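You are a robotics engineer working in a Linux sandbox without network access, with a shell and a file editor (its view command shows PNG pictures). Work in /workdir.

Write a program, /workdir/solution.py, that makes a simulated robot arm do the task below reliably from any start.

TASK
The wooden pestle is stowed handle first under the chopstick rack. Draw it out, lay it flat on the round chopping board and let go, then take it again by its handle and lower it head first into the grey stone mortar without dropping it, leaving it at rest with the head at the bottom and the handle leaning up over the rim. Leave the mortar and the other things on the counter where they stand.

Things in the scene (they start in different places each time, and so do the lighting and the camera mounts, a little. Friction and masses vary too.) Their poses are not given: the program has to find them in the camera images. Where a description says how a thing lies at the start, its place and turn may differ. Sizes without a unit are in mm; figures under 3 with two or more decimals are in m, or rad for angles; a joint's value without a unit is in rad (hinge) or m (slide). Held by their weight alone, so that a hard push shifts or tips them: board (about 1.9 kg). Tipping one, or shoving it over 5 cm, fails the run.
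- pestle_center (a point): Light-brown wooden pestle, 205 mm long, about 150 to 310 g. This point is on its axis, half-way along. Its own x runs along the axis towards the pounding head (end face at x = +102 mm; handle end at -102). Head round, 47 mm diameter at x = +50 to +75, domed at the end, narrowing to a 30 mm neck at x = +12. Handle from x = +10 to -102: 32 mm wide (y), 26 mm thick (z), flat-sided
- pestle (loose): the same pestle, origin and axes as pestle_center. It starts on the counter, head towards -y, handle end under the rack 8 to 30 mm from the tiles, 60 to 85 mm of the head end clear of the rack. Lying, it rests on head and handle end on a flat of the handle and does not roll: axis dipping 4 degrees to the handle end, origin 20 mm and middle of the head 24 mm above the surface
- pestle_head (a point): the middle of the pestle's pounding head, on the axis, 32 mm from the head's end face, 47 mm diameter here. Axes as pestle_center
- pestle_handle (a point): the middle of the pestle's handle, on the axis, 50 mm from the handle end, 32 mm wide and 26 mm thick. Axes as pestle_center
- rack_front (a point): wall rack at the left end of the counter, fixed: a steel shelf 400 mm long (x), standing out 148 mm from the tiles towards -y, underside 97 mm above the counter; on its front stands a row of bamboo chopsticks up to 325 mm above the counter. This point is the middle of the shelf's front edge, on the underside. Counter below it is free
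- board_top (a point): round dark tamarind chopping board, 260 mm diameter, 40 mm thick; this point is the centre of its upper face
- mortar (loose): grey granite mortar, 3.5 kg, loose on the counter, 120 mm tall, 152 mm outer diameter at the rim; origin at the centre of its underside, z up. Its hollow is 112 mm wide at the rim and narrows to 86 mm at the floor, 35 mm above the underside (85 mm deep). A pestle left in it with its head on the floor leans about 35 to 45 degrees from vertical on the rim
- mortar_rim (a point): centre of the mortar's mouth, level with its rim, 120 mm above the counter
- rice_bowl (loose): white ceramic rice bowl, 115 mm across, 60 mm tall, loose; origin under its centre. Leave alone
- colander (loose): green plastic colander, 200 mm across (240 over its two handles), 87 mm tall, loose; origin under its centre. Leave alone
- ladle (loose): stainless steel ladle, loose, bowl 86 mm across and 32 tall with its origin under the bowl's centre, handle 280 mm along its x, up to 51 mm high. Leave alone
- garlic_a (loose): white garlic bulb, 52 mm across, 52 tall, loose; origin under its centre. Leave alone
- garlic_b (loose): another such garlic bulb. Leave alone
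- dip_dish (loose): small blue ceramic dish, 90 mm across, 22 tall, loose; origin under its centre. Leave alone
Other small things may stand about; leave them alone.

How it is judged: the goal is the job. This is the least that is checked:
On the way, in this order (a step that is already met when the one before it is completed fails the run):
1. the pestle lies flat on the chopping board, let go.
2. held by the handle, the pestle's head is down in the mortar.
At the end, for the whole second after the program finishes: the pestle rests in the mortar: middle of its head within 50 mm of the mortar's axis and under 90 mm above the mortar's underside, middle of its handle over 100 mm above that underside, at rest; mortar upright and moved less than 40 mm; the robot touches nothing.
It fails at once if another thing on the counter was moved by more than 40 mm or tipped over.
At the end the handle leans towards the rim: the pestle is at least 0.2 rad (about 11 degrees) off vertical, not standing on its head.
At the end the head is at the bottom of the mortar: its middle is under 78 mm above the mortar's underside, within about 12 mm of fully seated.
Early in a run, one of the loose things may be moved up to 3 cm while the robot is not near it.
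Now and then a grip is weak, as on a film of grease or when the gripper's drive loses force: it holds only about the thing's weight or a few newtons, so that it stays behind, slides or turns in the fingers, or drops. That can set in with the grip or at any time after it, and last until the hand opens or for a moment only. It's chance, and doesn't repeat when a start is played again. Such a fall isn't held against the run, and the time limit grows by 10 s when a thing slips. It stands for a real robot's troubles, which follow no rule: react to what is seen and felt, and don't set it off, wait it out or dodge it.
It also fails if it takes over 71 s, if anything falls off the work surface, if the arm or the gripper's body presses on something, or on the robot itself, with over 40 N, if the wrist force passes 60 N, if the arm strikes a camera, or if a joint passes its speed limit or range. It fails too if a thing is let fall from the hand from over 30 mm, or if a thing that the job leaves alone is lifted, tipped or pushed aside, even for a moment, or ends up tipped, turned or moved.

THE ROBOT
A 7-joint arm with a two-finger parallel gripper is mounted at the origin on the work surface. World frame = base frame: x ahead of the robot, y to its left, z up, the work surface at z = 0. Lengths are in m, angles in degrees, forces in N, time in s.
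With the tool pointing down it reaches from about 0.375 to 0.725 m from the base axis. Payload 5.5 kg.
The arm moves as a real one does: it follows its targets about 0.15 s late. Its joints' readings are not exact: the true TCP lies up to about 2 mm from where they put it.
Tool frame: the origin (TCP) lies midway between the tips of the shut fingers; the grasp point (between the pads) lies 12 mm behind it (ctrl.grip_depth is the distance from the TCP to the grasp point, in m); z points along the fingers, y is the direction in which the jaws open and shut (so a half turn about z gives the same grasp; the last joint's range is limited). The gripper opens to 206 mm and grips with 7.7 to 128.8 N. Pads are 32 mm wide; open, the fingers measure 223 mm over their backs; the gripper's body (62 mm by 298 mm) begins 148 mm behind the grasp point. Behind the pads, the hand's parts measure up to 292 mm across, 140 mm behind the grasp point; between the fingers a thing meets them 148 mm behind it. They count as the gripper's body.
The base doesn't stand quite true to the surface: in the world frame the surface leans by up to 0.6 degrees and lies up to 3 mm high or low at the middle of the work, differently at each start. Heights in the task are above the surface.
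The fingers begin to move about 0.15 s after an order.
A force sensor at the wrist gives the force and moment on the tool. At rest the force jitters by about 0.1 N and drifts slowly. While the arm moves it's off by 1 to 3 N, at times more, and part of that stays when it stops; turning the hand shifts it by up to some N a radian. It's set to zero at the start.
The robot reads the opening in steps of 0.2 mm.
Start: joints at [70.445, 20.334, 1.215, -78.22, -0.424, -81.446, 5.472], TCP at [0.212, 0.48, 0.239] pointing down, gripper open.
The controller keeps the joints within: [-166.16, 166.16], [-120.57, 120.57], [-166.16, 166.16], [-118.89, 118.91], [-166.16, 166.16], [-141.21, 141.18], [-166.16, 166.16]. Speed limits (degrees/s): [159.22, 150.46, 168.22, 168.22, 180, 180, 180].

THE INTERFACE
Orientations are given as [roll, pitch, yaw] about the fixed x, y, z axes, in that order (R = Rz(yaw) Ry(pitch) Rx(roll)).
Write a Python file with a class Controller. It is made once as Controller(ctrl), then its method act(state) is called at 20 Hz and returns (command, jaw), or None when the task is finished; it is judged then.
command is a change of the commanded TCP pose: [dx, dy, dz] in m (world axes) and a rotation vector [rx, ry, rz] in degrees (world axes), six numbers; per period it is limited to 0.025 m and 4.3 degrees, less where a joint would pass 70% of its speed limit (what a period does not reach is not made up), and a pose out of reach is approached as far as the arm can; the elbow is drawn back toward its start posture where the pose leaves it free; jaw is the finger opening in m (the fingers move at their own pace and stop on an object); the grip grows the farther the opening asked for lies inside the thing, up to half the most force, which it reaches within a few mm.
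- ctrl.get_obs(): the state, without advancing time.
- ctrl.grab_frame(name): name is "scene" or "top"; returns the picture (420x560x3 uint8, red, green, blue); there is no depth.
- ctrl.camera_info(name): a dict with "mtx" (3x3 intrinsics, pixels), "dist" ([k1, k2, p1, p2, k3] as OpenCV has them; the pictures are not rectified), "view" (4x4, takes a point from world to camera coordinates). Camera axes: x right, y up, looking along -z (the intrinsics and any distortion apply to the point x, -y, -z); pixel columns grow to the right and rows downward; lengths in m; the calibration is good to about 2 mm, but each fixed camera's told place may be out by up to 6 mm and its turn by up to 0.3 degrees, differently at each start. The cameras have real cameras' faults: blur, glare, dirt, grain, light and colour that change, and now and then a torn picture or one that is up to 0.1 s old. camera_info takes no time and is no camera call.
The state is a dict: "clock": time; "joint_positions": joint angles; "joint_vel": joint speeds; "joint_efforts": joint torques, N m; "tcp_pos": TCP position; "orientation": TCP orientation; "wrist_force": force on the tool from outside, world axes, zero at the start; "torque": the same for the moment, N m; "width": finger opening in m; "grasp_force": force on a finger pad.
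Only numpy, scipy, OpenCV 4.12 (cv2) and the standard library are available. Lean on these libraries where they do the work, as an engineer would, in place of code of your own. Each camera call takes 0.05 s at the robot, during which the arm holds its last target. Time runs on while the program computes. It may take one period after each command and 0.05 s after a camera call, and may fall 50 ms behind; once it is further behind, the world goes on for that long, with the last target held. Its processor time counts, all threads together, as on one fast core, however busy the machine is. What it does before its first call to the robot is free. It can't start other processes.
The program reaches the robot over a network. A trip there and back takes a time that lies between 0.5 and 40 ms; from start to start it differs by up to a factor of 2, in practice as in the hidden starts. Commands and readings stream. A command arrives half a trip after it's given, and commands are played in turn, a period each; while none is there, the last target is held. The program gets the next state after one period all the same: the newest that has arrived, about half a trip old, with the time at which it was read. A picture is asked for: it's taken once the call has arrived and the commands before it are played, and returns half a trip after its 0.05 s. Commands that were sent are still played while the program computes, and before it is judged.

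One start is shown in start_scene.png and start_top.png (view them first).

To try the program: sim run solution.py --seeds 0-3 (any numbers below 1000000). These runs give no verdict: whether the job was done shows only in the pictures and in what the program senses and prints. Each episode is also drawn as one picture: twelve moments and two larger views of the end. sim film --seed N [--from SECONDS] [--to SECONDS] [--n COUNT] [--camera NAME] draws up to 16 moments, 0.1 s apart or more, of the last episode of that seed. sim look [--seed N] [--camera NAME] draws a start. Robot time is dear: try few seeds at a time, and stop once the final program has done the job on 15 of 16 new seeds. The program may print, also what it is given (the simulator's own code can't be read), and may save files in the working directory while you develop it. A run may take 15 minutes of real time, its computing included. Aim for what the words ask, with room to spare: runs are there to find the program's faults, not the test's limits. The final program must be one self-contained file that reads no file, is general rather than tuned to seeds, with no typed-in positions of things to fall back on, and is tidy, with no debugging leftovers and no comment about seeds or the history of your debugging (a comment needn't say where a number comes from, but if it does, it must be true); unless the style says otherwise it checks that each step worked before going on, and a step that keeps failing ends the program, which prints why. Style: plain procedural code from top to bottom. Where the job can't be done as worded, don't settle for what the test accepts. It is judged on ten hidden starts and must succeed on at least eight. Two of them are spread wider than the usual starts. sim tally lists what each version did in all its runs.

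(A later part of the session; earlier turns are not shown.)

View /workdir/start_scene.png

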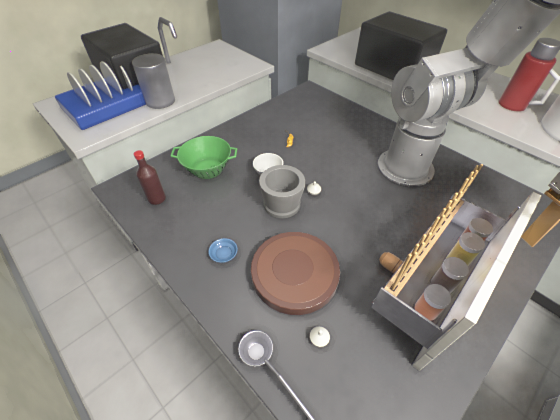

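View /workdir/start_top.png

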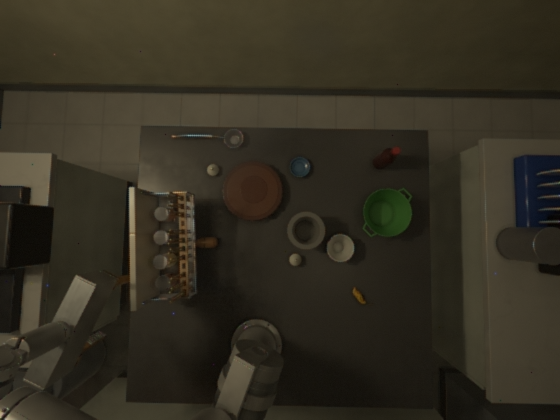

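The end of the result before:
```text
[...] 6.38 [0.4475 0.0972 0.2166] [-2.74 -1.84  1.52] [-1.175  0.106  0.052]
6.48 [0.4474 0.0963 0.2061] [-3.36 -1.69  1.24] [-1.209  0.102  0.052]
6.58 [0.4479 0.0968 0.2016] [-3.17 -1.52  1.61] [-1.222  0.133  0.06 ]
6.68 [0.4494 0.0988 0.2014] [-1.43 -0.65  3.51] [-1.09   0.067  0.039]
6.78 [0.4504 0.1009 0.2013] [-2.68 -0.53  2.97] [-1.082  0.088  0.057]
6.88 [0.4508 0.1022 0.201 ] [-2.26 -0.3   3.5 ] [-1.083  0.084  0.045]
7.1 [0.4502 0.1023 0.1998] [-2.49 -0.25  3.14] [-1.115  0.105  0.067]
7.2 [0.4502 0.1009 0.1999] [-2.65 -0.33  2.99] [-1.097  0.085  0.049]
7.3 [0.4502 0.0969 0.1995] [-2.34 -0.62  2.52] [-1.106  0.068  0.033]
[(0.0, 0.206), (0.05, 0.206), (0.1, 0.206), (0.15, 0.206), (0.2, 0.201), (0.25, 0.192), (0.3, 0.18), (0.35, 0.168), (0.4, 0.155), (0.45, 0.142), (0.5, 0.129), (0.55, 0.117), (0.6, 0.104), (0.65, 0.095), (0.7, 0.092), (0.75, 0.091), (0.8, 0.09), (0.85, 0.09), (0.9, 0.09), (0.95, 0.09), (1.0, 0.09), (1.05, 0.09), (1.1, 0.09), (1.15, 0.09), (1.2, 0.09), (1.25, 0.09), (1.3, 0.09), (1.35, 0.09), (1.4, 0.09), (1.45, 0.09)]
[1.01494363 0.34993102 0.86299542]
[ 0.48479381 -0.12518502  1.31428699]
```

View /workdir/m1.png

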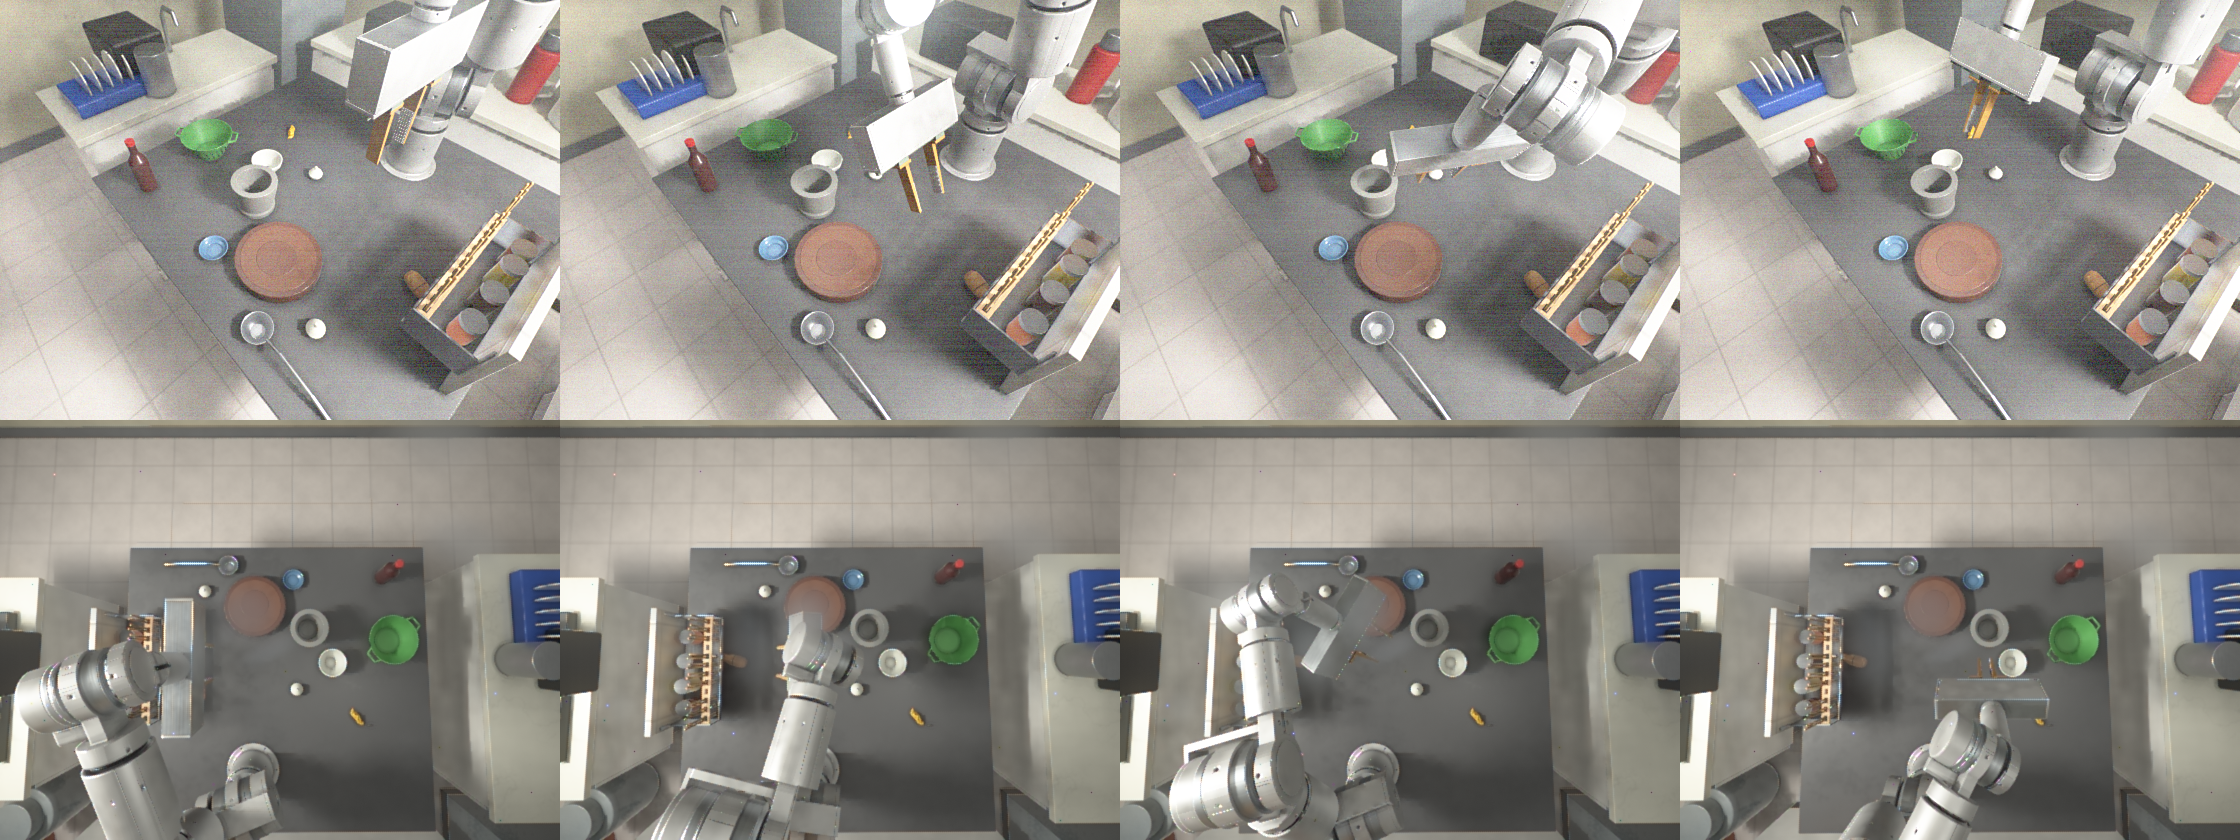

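```bash
cd /workdir; cat > viz.py <<'E'
import pickle,numpy as np,cv2,glob
def proj(info,P):
    V=info['view'];c=(P@V[:3,:3].T+V[:3,3])*[1,-1,-1];K=info['mtx']
    return c[...,:2]/c[...,2:]*[K[0,0],K[1,1]]+K[:2,2]
def rect(img,info,z,x0,x1,y0,y1,s):
    X,Y=np.meshgrid(np.arange(x1,x0,-s),np.arange(y1,y0,-s),indexing='ij')
    uv=proj(info,np.dstack([X,Y,X*0+z])).astype(np.float32)
    return cv2.remap(img,uv[...,0],uv[...,1],cv2.INTER_CUBIC)
def load(f,n):
    d=pickle.load(open(f,'rb'));im=np.mean(d[n],0).astype(np.float32)
    g=np.median(rect(im,d[n+'_i'],0,.2,.8,-.5,.2,.01).reshape(-1,3),0)
    return im/g,d[n+'_i'],g
def tile(a,n):
    a=list(a)
    while len(a)%n:a.append(a[0]*0)
    return np.vstack([np.hstack(a[i:i+n]) for i in range(0,len(a),n)])
if __name__=='__main__':
    a=[];b=[]
    for f in sorted(glob.glob('data/s*.pkl')):
        im,i,g=load(f,'top');print(f,g.round(),i['dist'],np.linalg.inv(i['view'])[:3,3].round(3))
        a.append(np.clip(rect(im,i,.024,.2,.8,0,.6,.0015)*90,0,255).astype(np.uint8)[...,::-1])
    cv2.imwrite('m1.png',tile(a,5))
E
python3 viz.py
```

View /workdir/m1.png

```text
data/s00.pkl [108. 107. 102.] [0. 0. 0. 0. 0.] [ 0.485 -0.125  1.314]
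data/s01.pkl [79. 77. 75.] [0. 0. 0. 0. 0.] [ 0.478 -0.107  1.334]
data/s02.pkl [78. 74. 66.] [0. 0. 0. 0. 0.] [ 0.476 -0.1    1.337]
data/s03.pkl [104.  97.  90.] [0. 0. 0. 0. 0.] [ 0.478 -0.111  1.336]
data/s04.pkl [80. 75. 67.] [0. 0. 0. 0. 0.] [ 0.476 -0.118  1.34 ]
data/s05.pkl [ 96.  98. 101.] [0. 0. 0. 0. 0.] [ 0.477 -0.107  1.323]
data/s06.pkl [76. 68. 65.] [0. 0. 0. 0. 0.] [ 0.514 -0.124  1.329]
data/s07.pkl [106. 100.  91.] [0. 0. 0. 0. 0.] [ 0.458 -0.127  1.317]
data/s08.pkl [45. 42. 38.] [0. 0. 0. 0. 0.] [ 0.504 -0.098  1.329]
data/s09.pkl [154. 147. 136.] [0. 0. 0. 0. 0.] [ 0.486 -0.103  1.337]
data/s10.pkl [112. 106. 103.] [0. 0. 0. 0. 0.] [ 0.513 -0.122  1.345]
data/s11.pkl [151. 149. 141.] [0. 0. 0. 0. 0.] [ 0.469 -0.111  1.34 ]
data/s12.pkl [107. 101.  97.] [0. 0. 0. 0. 0.] [ 0.478 -0.094  1.326]
data/s13.pkl [79. 76. 71.] [0. 0. 0. 0. 0.] [ 0.509 -0.114  1.34 ]
data/s14.pkl [96. 93. 85.] [0. 0. 0. 0. 0.] [ 0.492 -0.103  1.33 ]
data/s15.pkl [95. 91. 84.] [0. 0. 0. 0. 0.] [ 0.472 -0.114  1.335]
data/s16.pkl [101.  96.  88.] [0. 0. 0. 0. 0.] [ 0.48  -0.124  1.338]
data/s17.pkl [84. 80. 77.] [0. 0. 0. 0. 0.] [ 0.502 -0.106  1.324]
data/s18.pkl [149. 142. 136.] [0. 0. 0. 0. 0.] [ 0.477 -0.127  1.337]
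data/s19.pkl [75. 72. 68.] [0. 0. 0. 0. 0.] [ 0.493 -0.122  1.331]
```

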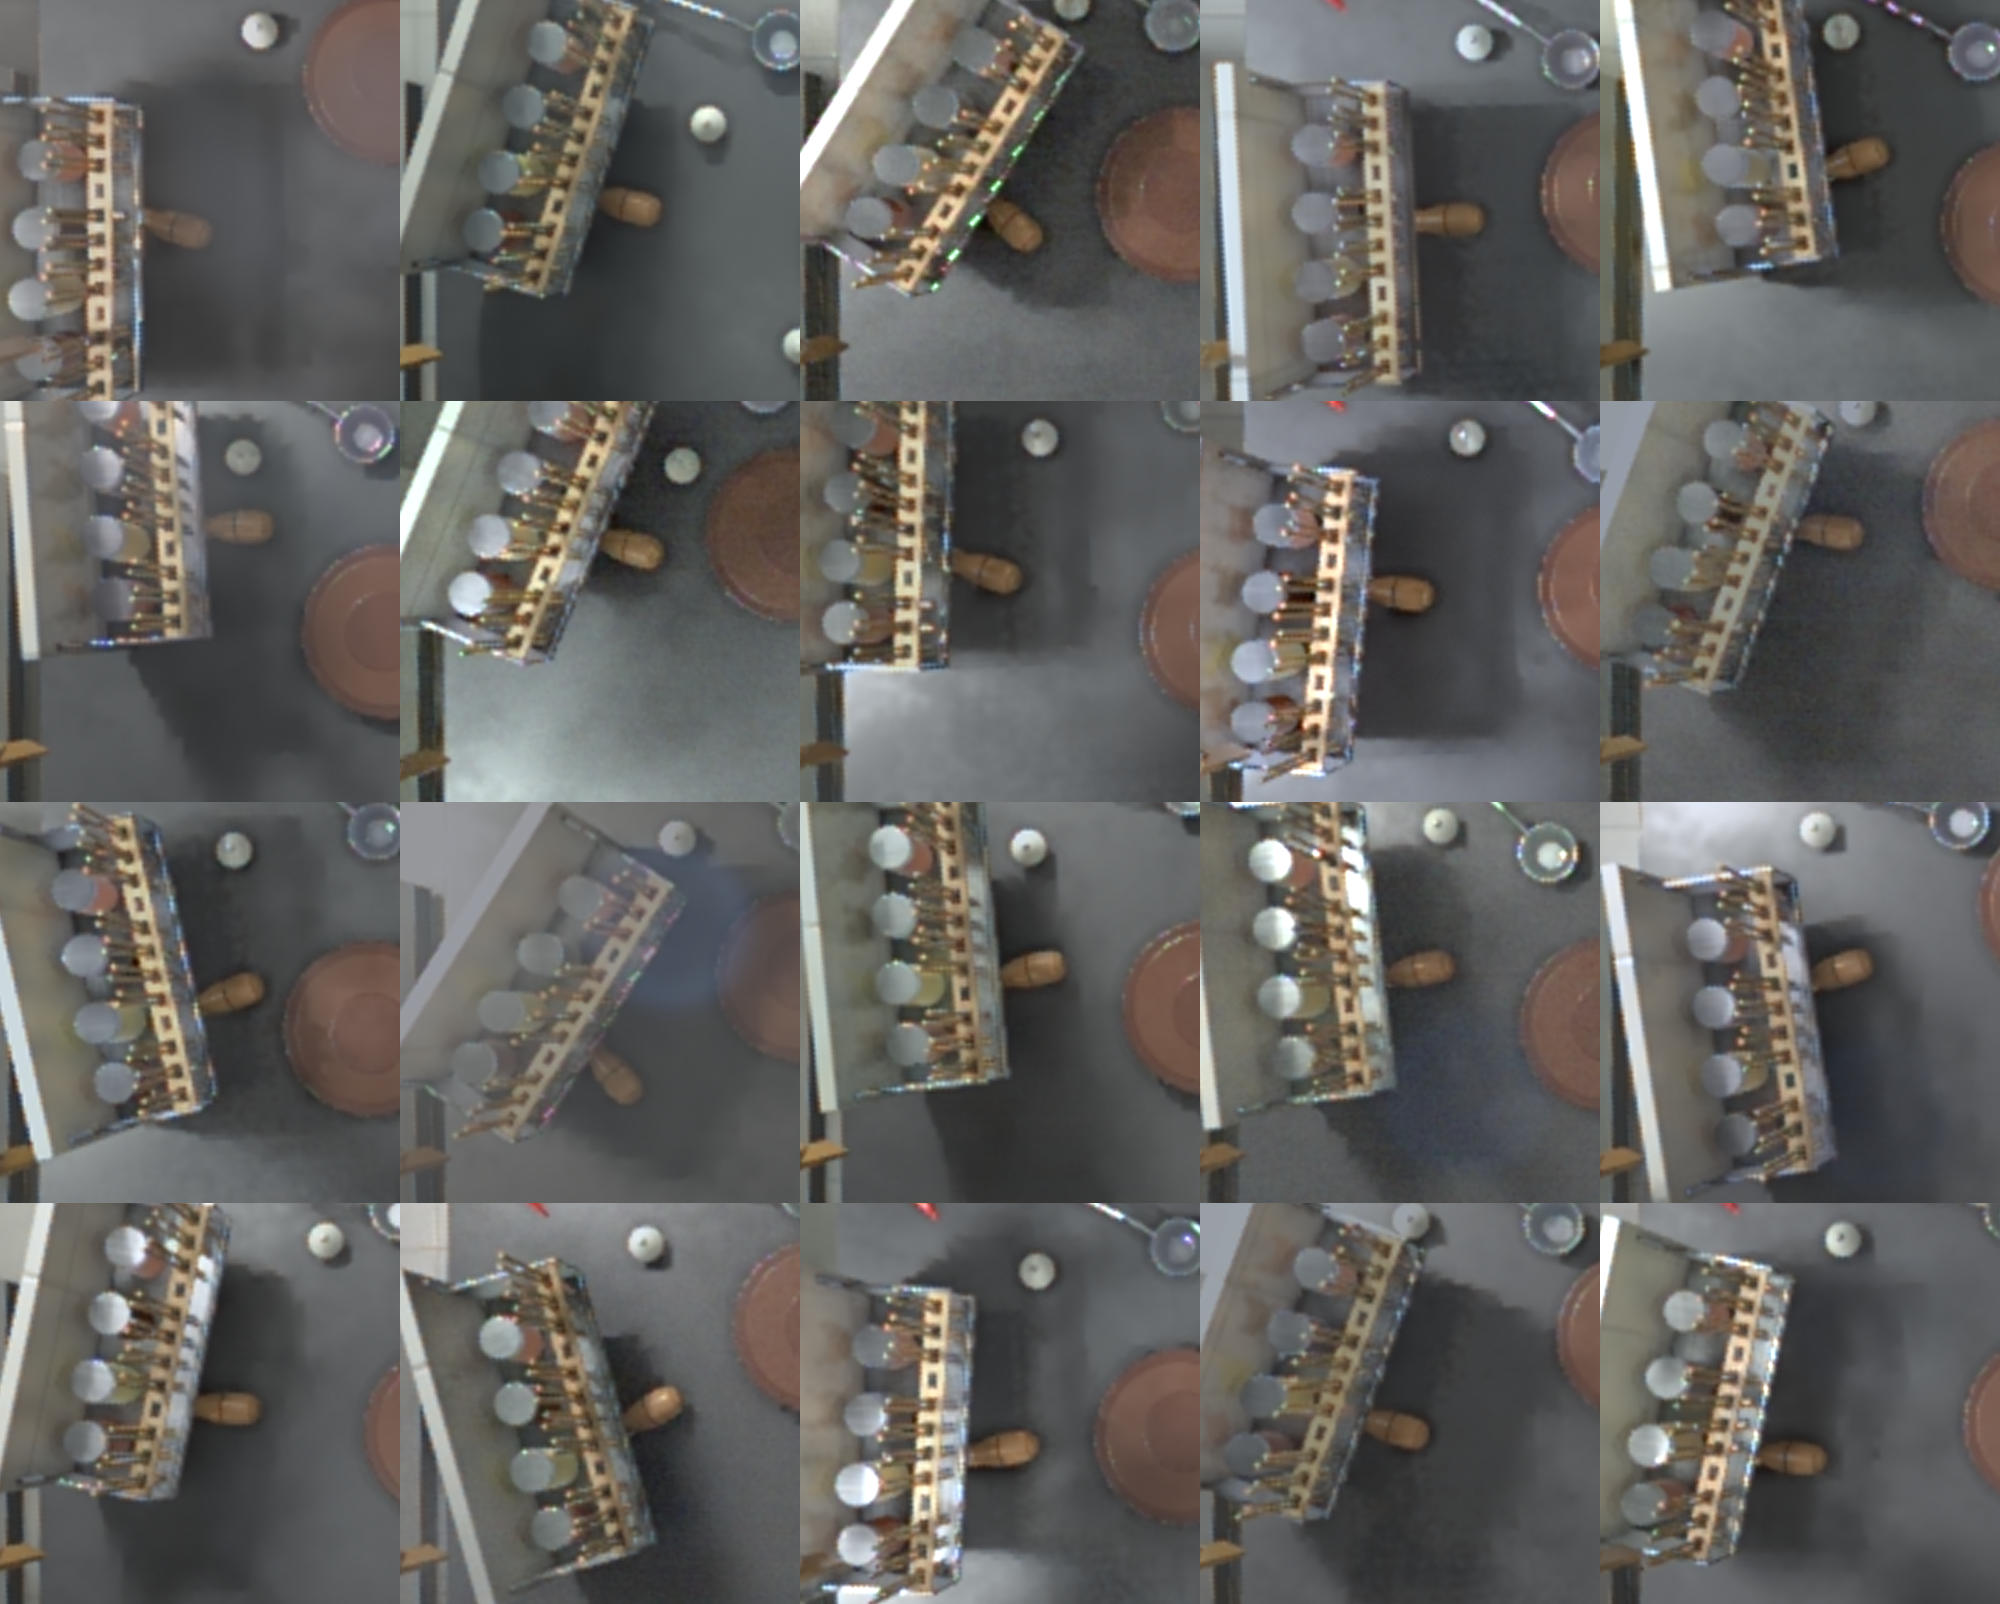

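```bash
cd /workdir; cat > v2.py <<'E'
from viz import *
def bar(ang,L,W,s,n):
    u=(np.arange(n)-n//2)*s;X,Y=np.meshgrid(-u,-u,indexing='ij')
    a=X*np.cos(ang)+Y*np.sin(ang);b=-X*np.sin(ang)+Y*np.cos(ang)
    k=(abs(a)<L/2)*(np.exp(-(b/W*2)**2)-.7*np.exp(-((b+W)/W*2)**2)-.3*np.exp(-((b-W)/W*2)**2))
    return (k/abs(k).sum()).astype(np.float32)
out=[]
for f in sorted(glob.glob('data/s*.pkl')):
    im,i,g=load(f,'top');sc,si,_=load(f,'scene')
    res=[]
    for z in (.17,.19,.21,.23):
      rr=[]
      for I,C in((im,i),(sc,si)):
        r=rect(I,C,z,0,1,.05,.7,.004);F=np.clip(r[...,1]-r[...,2],0,.5)
        best=max((M.max(),a,np.unravel_index(M.argmax(),M.shape)) for a in np.radians(np.arange(-60,45,1.5)) for M in[cv2.filter2D(F,-1,bar(a,.39,.022,.004,105))])
        rr.append((1-best[2][0]*.004,.7-best[2][1]*.004,best[1]))
      a=rr[0][2];d=np.subtract(rr[1],rr[0]);res.append((round(-d[0]*np.sin(a)+d[1]*np.cos(a),3),round(d[0]*np.cos(a)+d[1]*np.sin(a),3)))
      if z==.19:keep=rr
    print(f,np.round(keep[0],3),np.round(keep[1][2],3),np.array(res).tolist())
a=[]
for s in (2,6,9,3):
    sc,si,_=load('data/s%02d.pkl'%s,'scene');a.append(cv2.resize(np.clip(sc[170:420,300:560]*90,0,255).astype(np.uint8)[...,::-1],None,fx=3,fy=3,interpolation=cv2.INTER_CUBIC))
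cv2.imwrite('m1.png',tile(a,2))
E
python3 v2.py
```

View /workdir/m1.png

```text
data/s00.pkl [0.428 0.372 0.   ] 0.0 [[-0.008, -0.104], [0.0, -0.084], [0.008, -0.064], [0.016, -0.012]]
data/s01.pkl [ 0.56   0.276 -0.314] 0.0 [[-0.007, -0.591], [-0.004, -0.583], [-0.033, -0.103], [-0.017, -0.079]]
data/s02.pkl [ 0.552  0.276 -0.55 ] -0.55 [[-0.133, -0.538], [-0.079, -0.144], [-0.062, -0.131], [-0.041, -0.106]]
data/s03.pkl [0.452 0.272 0.052] 0.052 [[-0.006, -0.112], [0.004, -0.084], [0.012, -0.067], [0.019, -0.055]]
data/s04.pkl [0.612 0.264 0.131] 0.183 [[-0.013, -0.179], [-0.003, -0.158], [0.01, -0.112], [0.016, -0.099]]
data/s05.pkl [0.644 0.288 0.052] 0.079 [[-0.015, -0.173], [-0.003, -0.088], [0.003, -0.048], [0.012, -0.003]]
data/s06.pkl [ 0.608  0.284 -0.393] -0.026 [[-0.068, -0.582], [-0.057, -0.565], [0.021, 0.009], [0.034, 0.02]]
data/s07.pkl [ 0.608  0.356 -0.026] -0.026 [[0.003, -0.18], [0.008, -0.008], [0.016, 0.004], [0.023, -0.021]]
data/s08.pkl [ 0.472  0.344 -0.105] -0.079 [[-0.016, -0.115], [-0.006, -0.136], [0.003, -0.121], [0.013, -0.102]]
data/s09.pkl [ 0.568  0.312 -0.367] 0.0 [[-0.081, -0.569], [-0.075, -0.575], [-0.033, -0.142], [-0.016, -0.109]]
data/s10.pkl [0.548 0.304 0.209] 0.157 [[0.004, -0.191], [0.009, -0.158], [0.014, -0.144], [0.019, -0.11]]
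data/s11.pkl [ 0.488  0.268 -0.576] 0.0 [[-0.126, -0.495], [-0.119, -0.5], [-0.061, -0.108], [-0.041, -0.093]]
data/s12.pkl [0.588 0.3   0.105] 0.105 [[-0.004, -0.149], [-0.001, -0.032], [0.007, -0.031], [0.016, 0.002]]
data/s13.pkl [0.58  0.32  0.131] 0.105 [[0.004, -0.181], [0.006, -0.165], [0.013, -0.127], [0.018, -0.107]]
data/s14.pkl [0.476 0.272 0.131] 0.157 [[-0.007, -0.07], [-0.0, -0.061], [0.007, -0.056], [0.012, -0.031]]
data/s15.pkl [ 0.564  0.288 -0.209] -0.157 [[-0.039, -0.184], [-0.026, -0.162], [-0.014, -0.124], [-0.003, -0.073]]
data/s16.pkl [0.492 0.268 0.262] 0.262 [[0.023, -0.189], [0.02, -0.168], [0.023, -0.147], [0.027, -0.117]]
data/s17.pkl [ 0.452  0.336 -0.052] -0.052 [[-0.019, -0.131], [-0.01, -0.112], [-0.005, -0.088], [0.004, -0.076]]
data/s18.pkl [ 0.528  0.32  -0.34 ] 0.079 [[-0.059, -0.539], [-0.018, -0.422], [-0.017, -0.431], [-0.008, -0.082]]
data/s19.pkl [ 0.484  0.34  -0.209] -0.183 [[-0.034, -0.181], [-0.022, -0.159], [-0.01, -0.145], [0.001, -0.131]]
```

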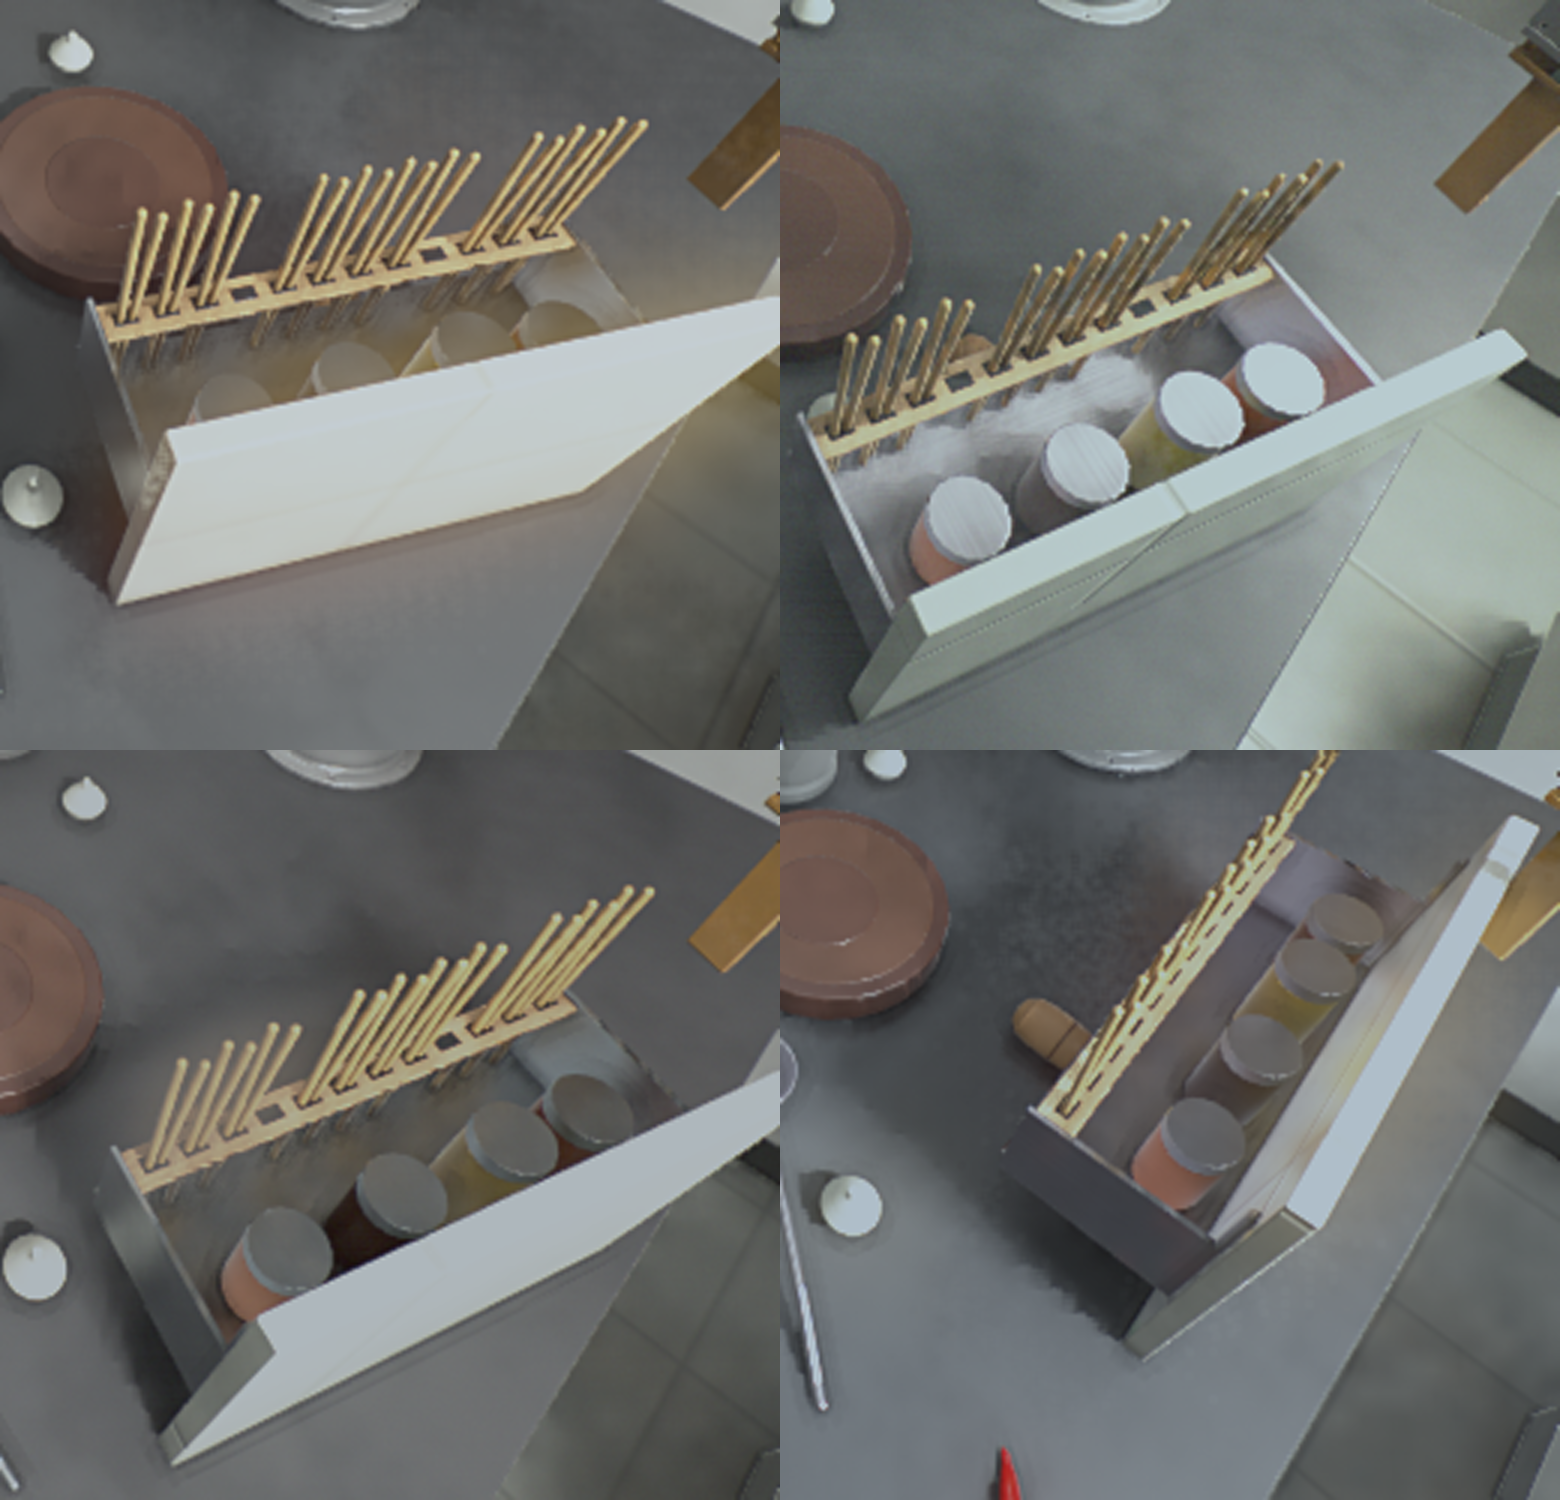

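```bash
cd /workdir; cat > v3.py <<'E'
from viz import *
a=[]
for f in sorted(glob.glob('data/s*.pkl')):
    d=pickle.load(open(f,'rb'))
    o=[]
    for n in('top','scene'):
        F=np.array(d[n],np.float32);m=np.median(F,0);o.append(np.abs(F-m).mean((1,2,3)).round(1))
    im,i,g=load(f,'top');im=np.mean(d['top'][:3],0).astype(np.float32)/g.astype(np.float32)
    r=rect(im,i,.04,.25,.8,-.4,.4,.004)
    red=cv2.blur(r[...,0]-r[...,1],(45,45));k=np.unravel_index(red.argmax(),red.shape);b=cv2.blur(r,(35,35))[k]
    h=(b[1]-b[2])/(b[0]-b[2])
    print(f,b.round(2),round(h,2),*o)
    y=r[...,1]-r[...,2]-h*(r[...,0]-r[...,2])
    a.append(cv2.resize(np.clip(y*700+80,0,255).astype(np.uint8),None,fx=2,fy=2))
cv2.imwrite('m1.png',tile(a,4))
E
python3 v3.py
```

View /workdir/m1.png

```text
data/s00.pkl [1.35 1.07 0.99] 0.23 [ 0.2  0.2 29.1  0.2  0.2  0.2] [ 9.   8.6 12.1  9.1 10.6  7.6]
data/s01.pkl [1.27 1.01 0.88] 0.33 [ 0.3  0.3 16.1 15.  13.1  0.3] [2.2 1.7 3.  2.  2.8 1.5]
data/s02.pkl [1.12 0.83 0.71] 0.3 [ 2.6  4.9  4.3 15.2 27.7  2.1] [1.7 1.6 4.1 2.8 3.3 1.6]
data/s03.pkl [1.38 1.09 0.98] 0.28 [61.1 10.4 37.3  0.7  0.7 37.9] [1.6 3.9 1.9 3.5 3.3 1.8]
data/s04.pkl [1.15 0.89 0.78] 0.3 [ 1.5 23.8  1.9 13.3  0.8 11. ] [2.9 3.1 5.5 3.5 5.7 4.5]
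data/s05.pkl [1.16 0.9  0.8 ] 0.27 [16.7  6.7  3.5  0.2  0.2 24.8] [6.9 6.2 6.4 6.3 7.  6.4]
data/s06.pkl [0.99 0.77 0.65] 0.35 [ 2.2  4.6  2.3 25.3  8.3 24.7] [3.  3.  3.  3.3 3.  3. ]
data/s07.pkl [1.31 1.   0.87] 0.28 [17.6  0.5  0.7  0.4  0.8  0.4] [0.4 0.7 1.7 1.9 0.6 0.4]
data/s08.pkl [1.3  0.95 0.83] 0.24 [ 2.2 12.6  1.9  3.   4.4  3.9] [0.3 0.2 0.2 0.2 1.4 0.2]
data/s09.pkl [1.19 0.92 0.81] 0.29 [15.   4.1 24.1 37.8  4.   4.1] [1.8 1.2 2.  1.4 1.3 1.2]
data/s10.pkl [1.26 0.98 0.86] 0.29 [0.8 0.8 2.3 0.8 0.8 0.8] [1.1 1.1 1.1 1.1 1.1 1.2]
data/s11.pkl [1.15 0.98 0.91] 0.29 [15.1 38.5 17.1 15.4 13.  15.6] [0.3 0.3 0.3 0.3 0.3 0.3]
data/s12.pkl [1.26 0.94 0.8 ] 0.3 [0.8 0.8 0.8 0.8 0.8 3. ] [1.  0.5 2.7 0.6 1.  0.5]
data/s13.pkl [1.3  1.01 0.9 ] 0.27 [ 2.5  2.5  2.4 27.9  2.4  2.5] [1.2 2.2 1.2 1.2 2.1 1.2]
data/s14.pkl [1.4  1.07 0.96] 0.24 [11.2 10.7 22.4 15.4 13.  11. ] [ 9.3 12.5 15.  14.3 12.6  9.5]
data/s15.pkl [1.23 0.96 0.85] 0.29 [11.3  0.6 28.5  0.6  0.6 11. ] [1.6 1.3 2.2 1.4 2.5 1.6]
data/s16.pkl [1.37 1.05 0.93] 0.27 [ 2.5  2.4 22.   2.4  2.5  2.5] [1.3 1.4 1.5 1.5 1.5 1.3]
data/s17.pkl [1.23 0.94 0.83] 0.28 [ 9.1  8.9  8.3 40.6  8.6 10.7] [1.3 1.9 1.6 1.9 1.5 1.2]
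data/s18.pkl [1.28 0.98 0.87] 0.28 [ 1.2 36.1 24.8  1.6 11.1  1.7] [5.9 4.6 8.6 5.8 7.7 4. ]
data/s19.pkl [1.27 0.96 0.84] 0.27 [0.3 0.3 0.3 0.3 0.3 0.3] [1.6 1.9 1.8 1.7 1.6 1.6]
```

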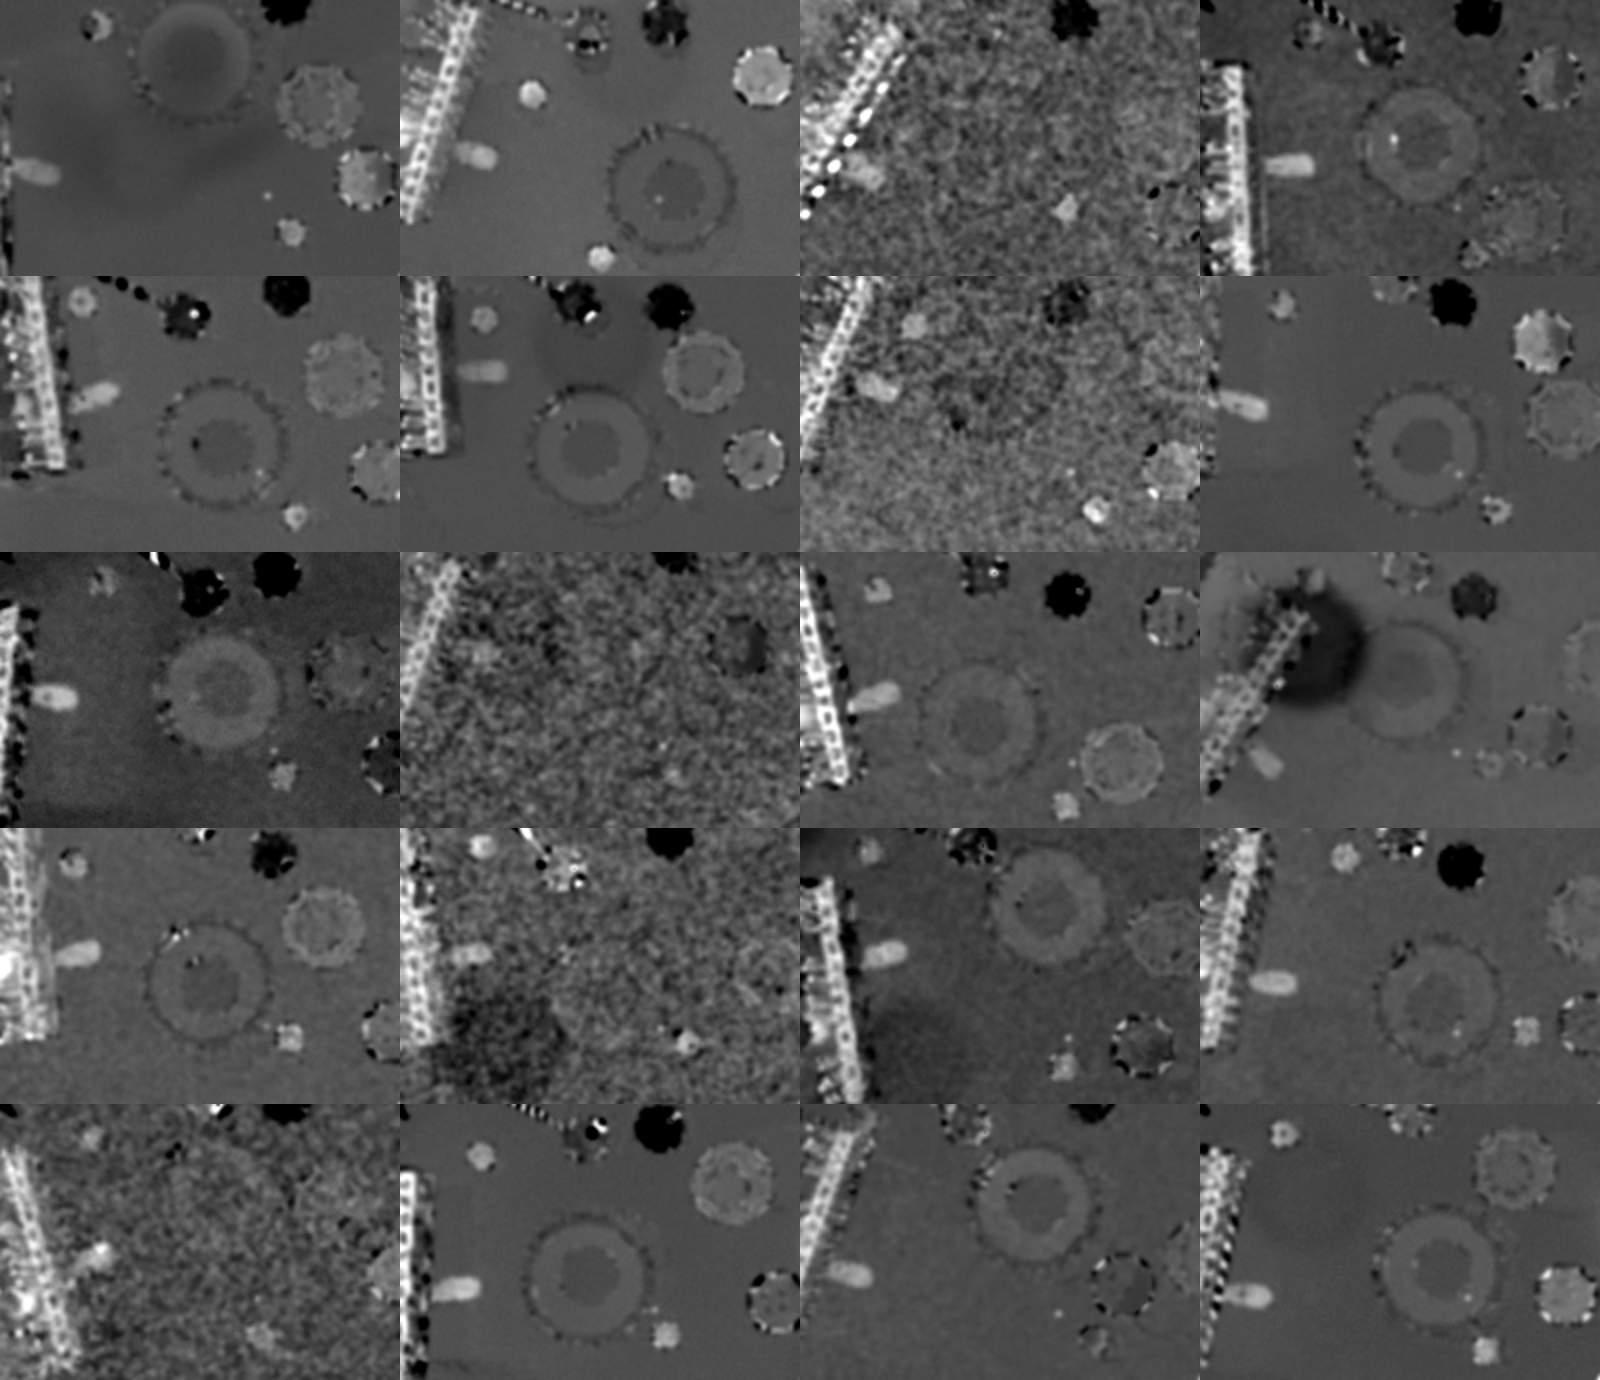

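```bash
cd /workdir; cat > v4.py <<'E'
from viz import *
a=[]
for s in (3,11,17,9):
    d=pickle.load(open('data/s%02d.pkl'%s,'rb'))
    a+=[f[100:400,100:440,::-1] for f in d['top']]
cv2.imwrite('m1.png',tile(a,6))
E
python3 v4.py
```

View /workdir/m1.png

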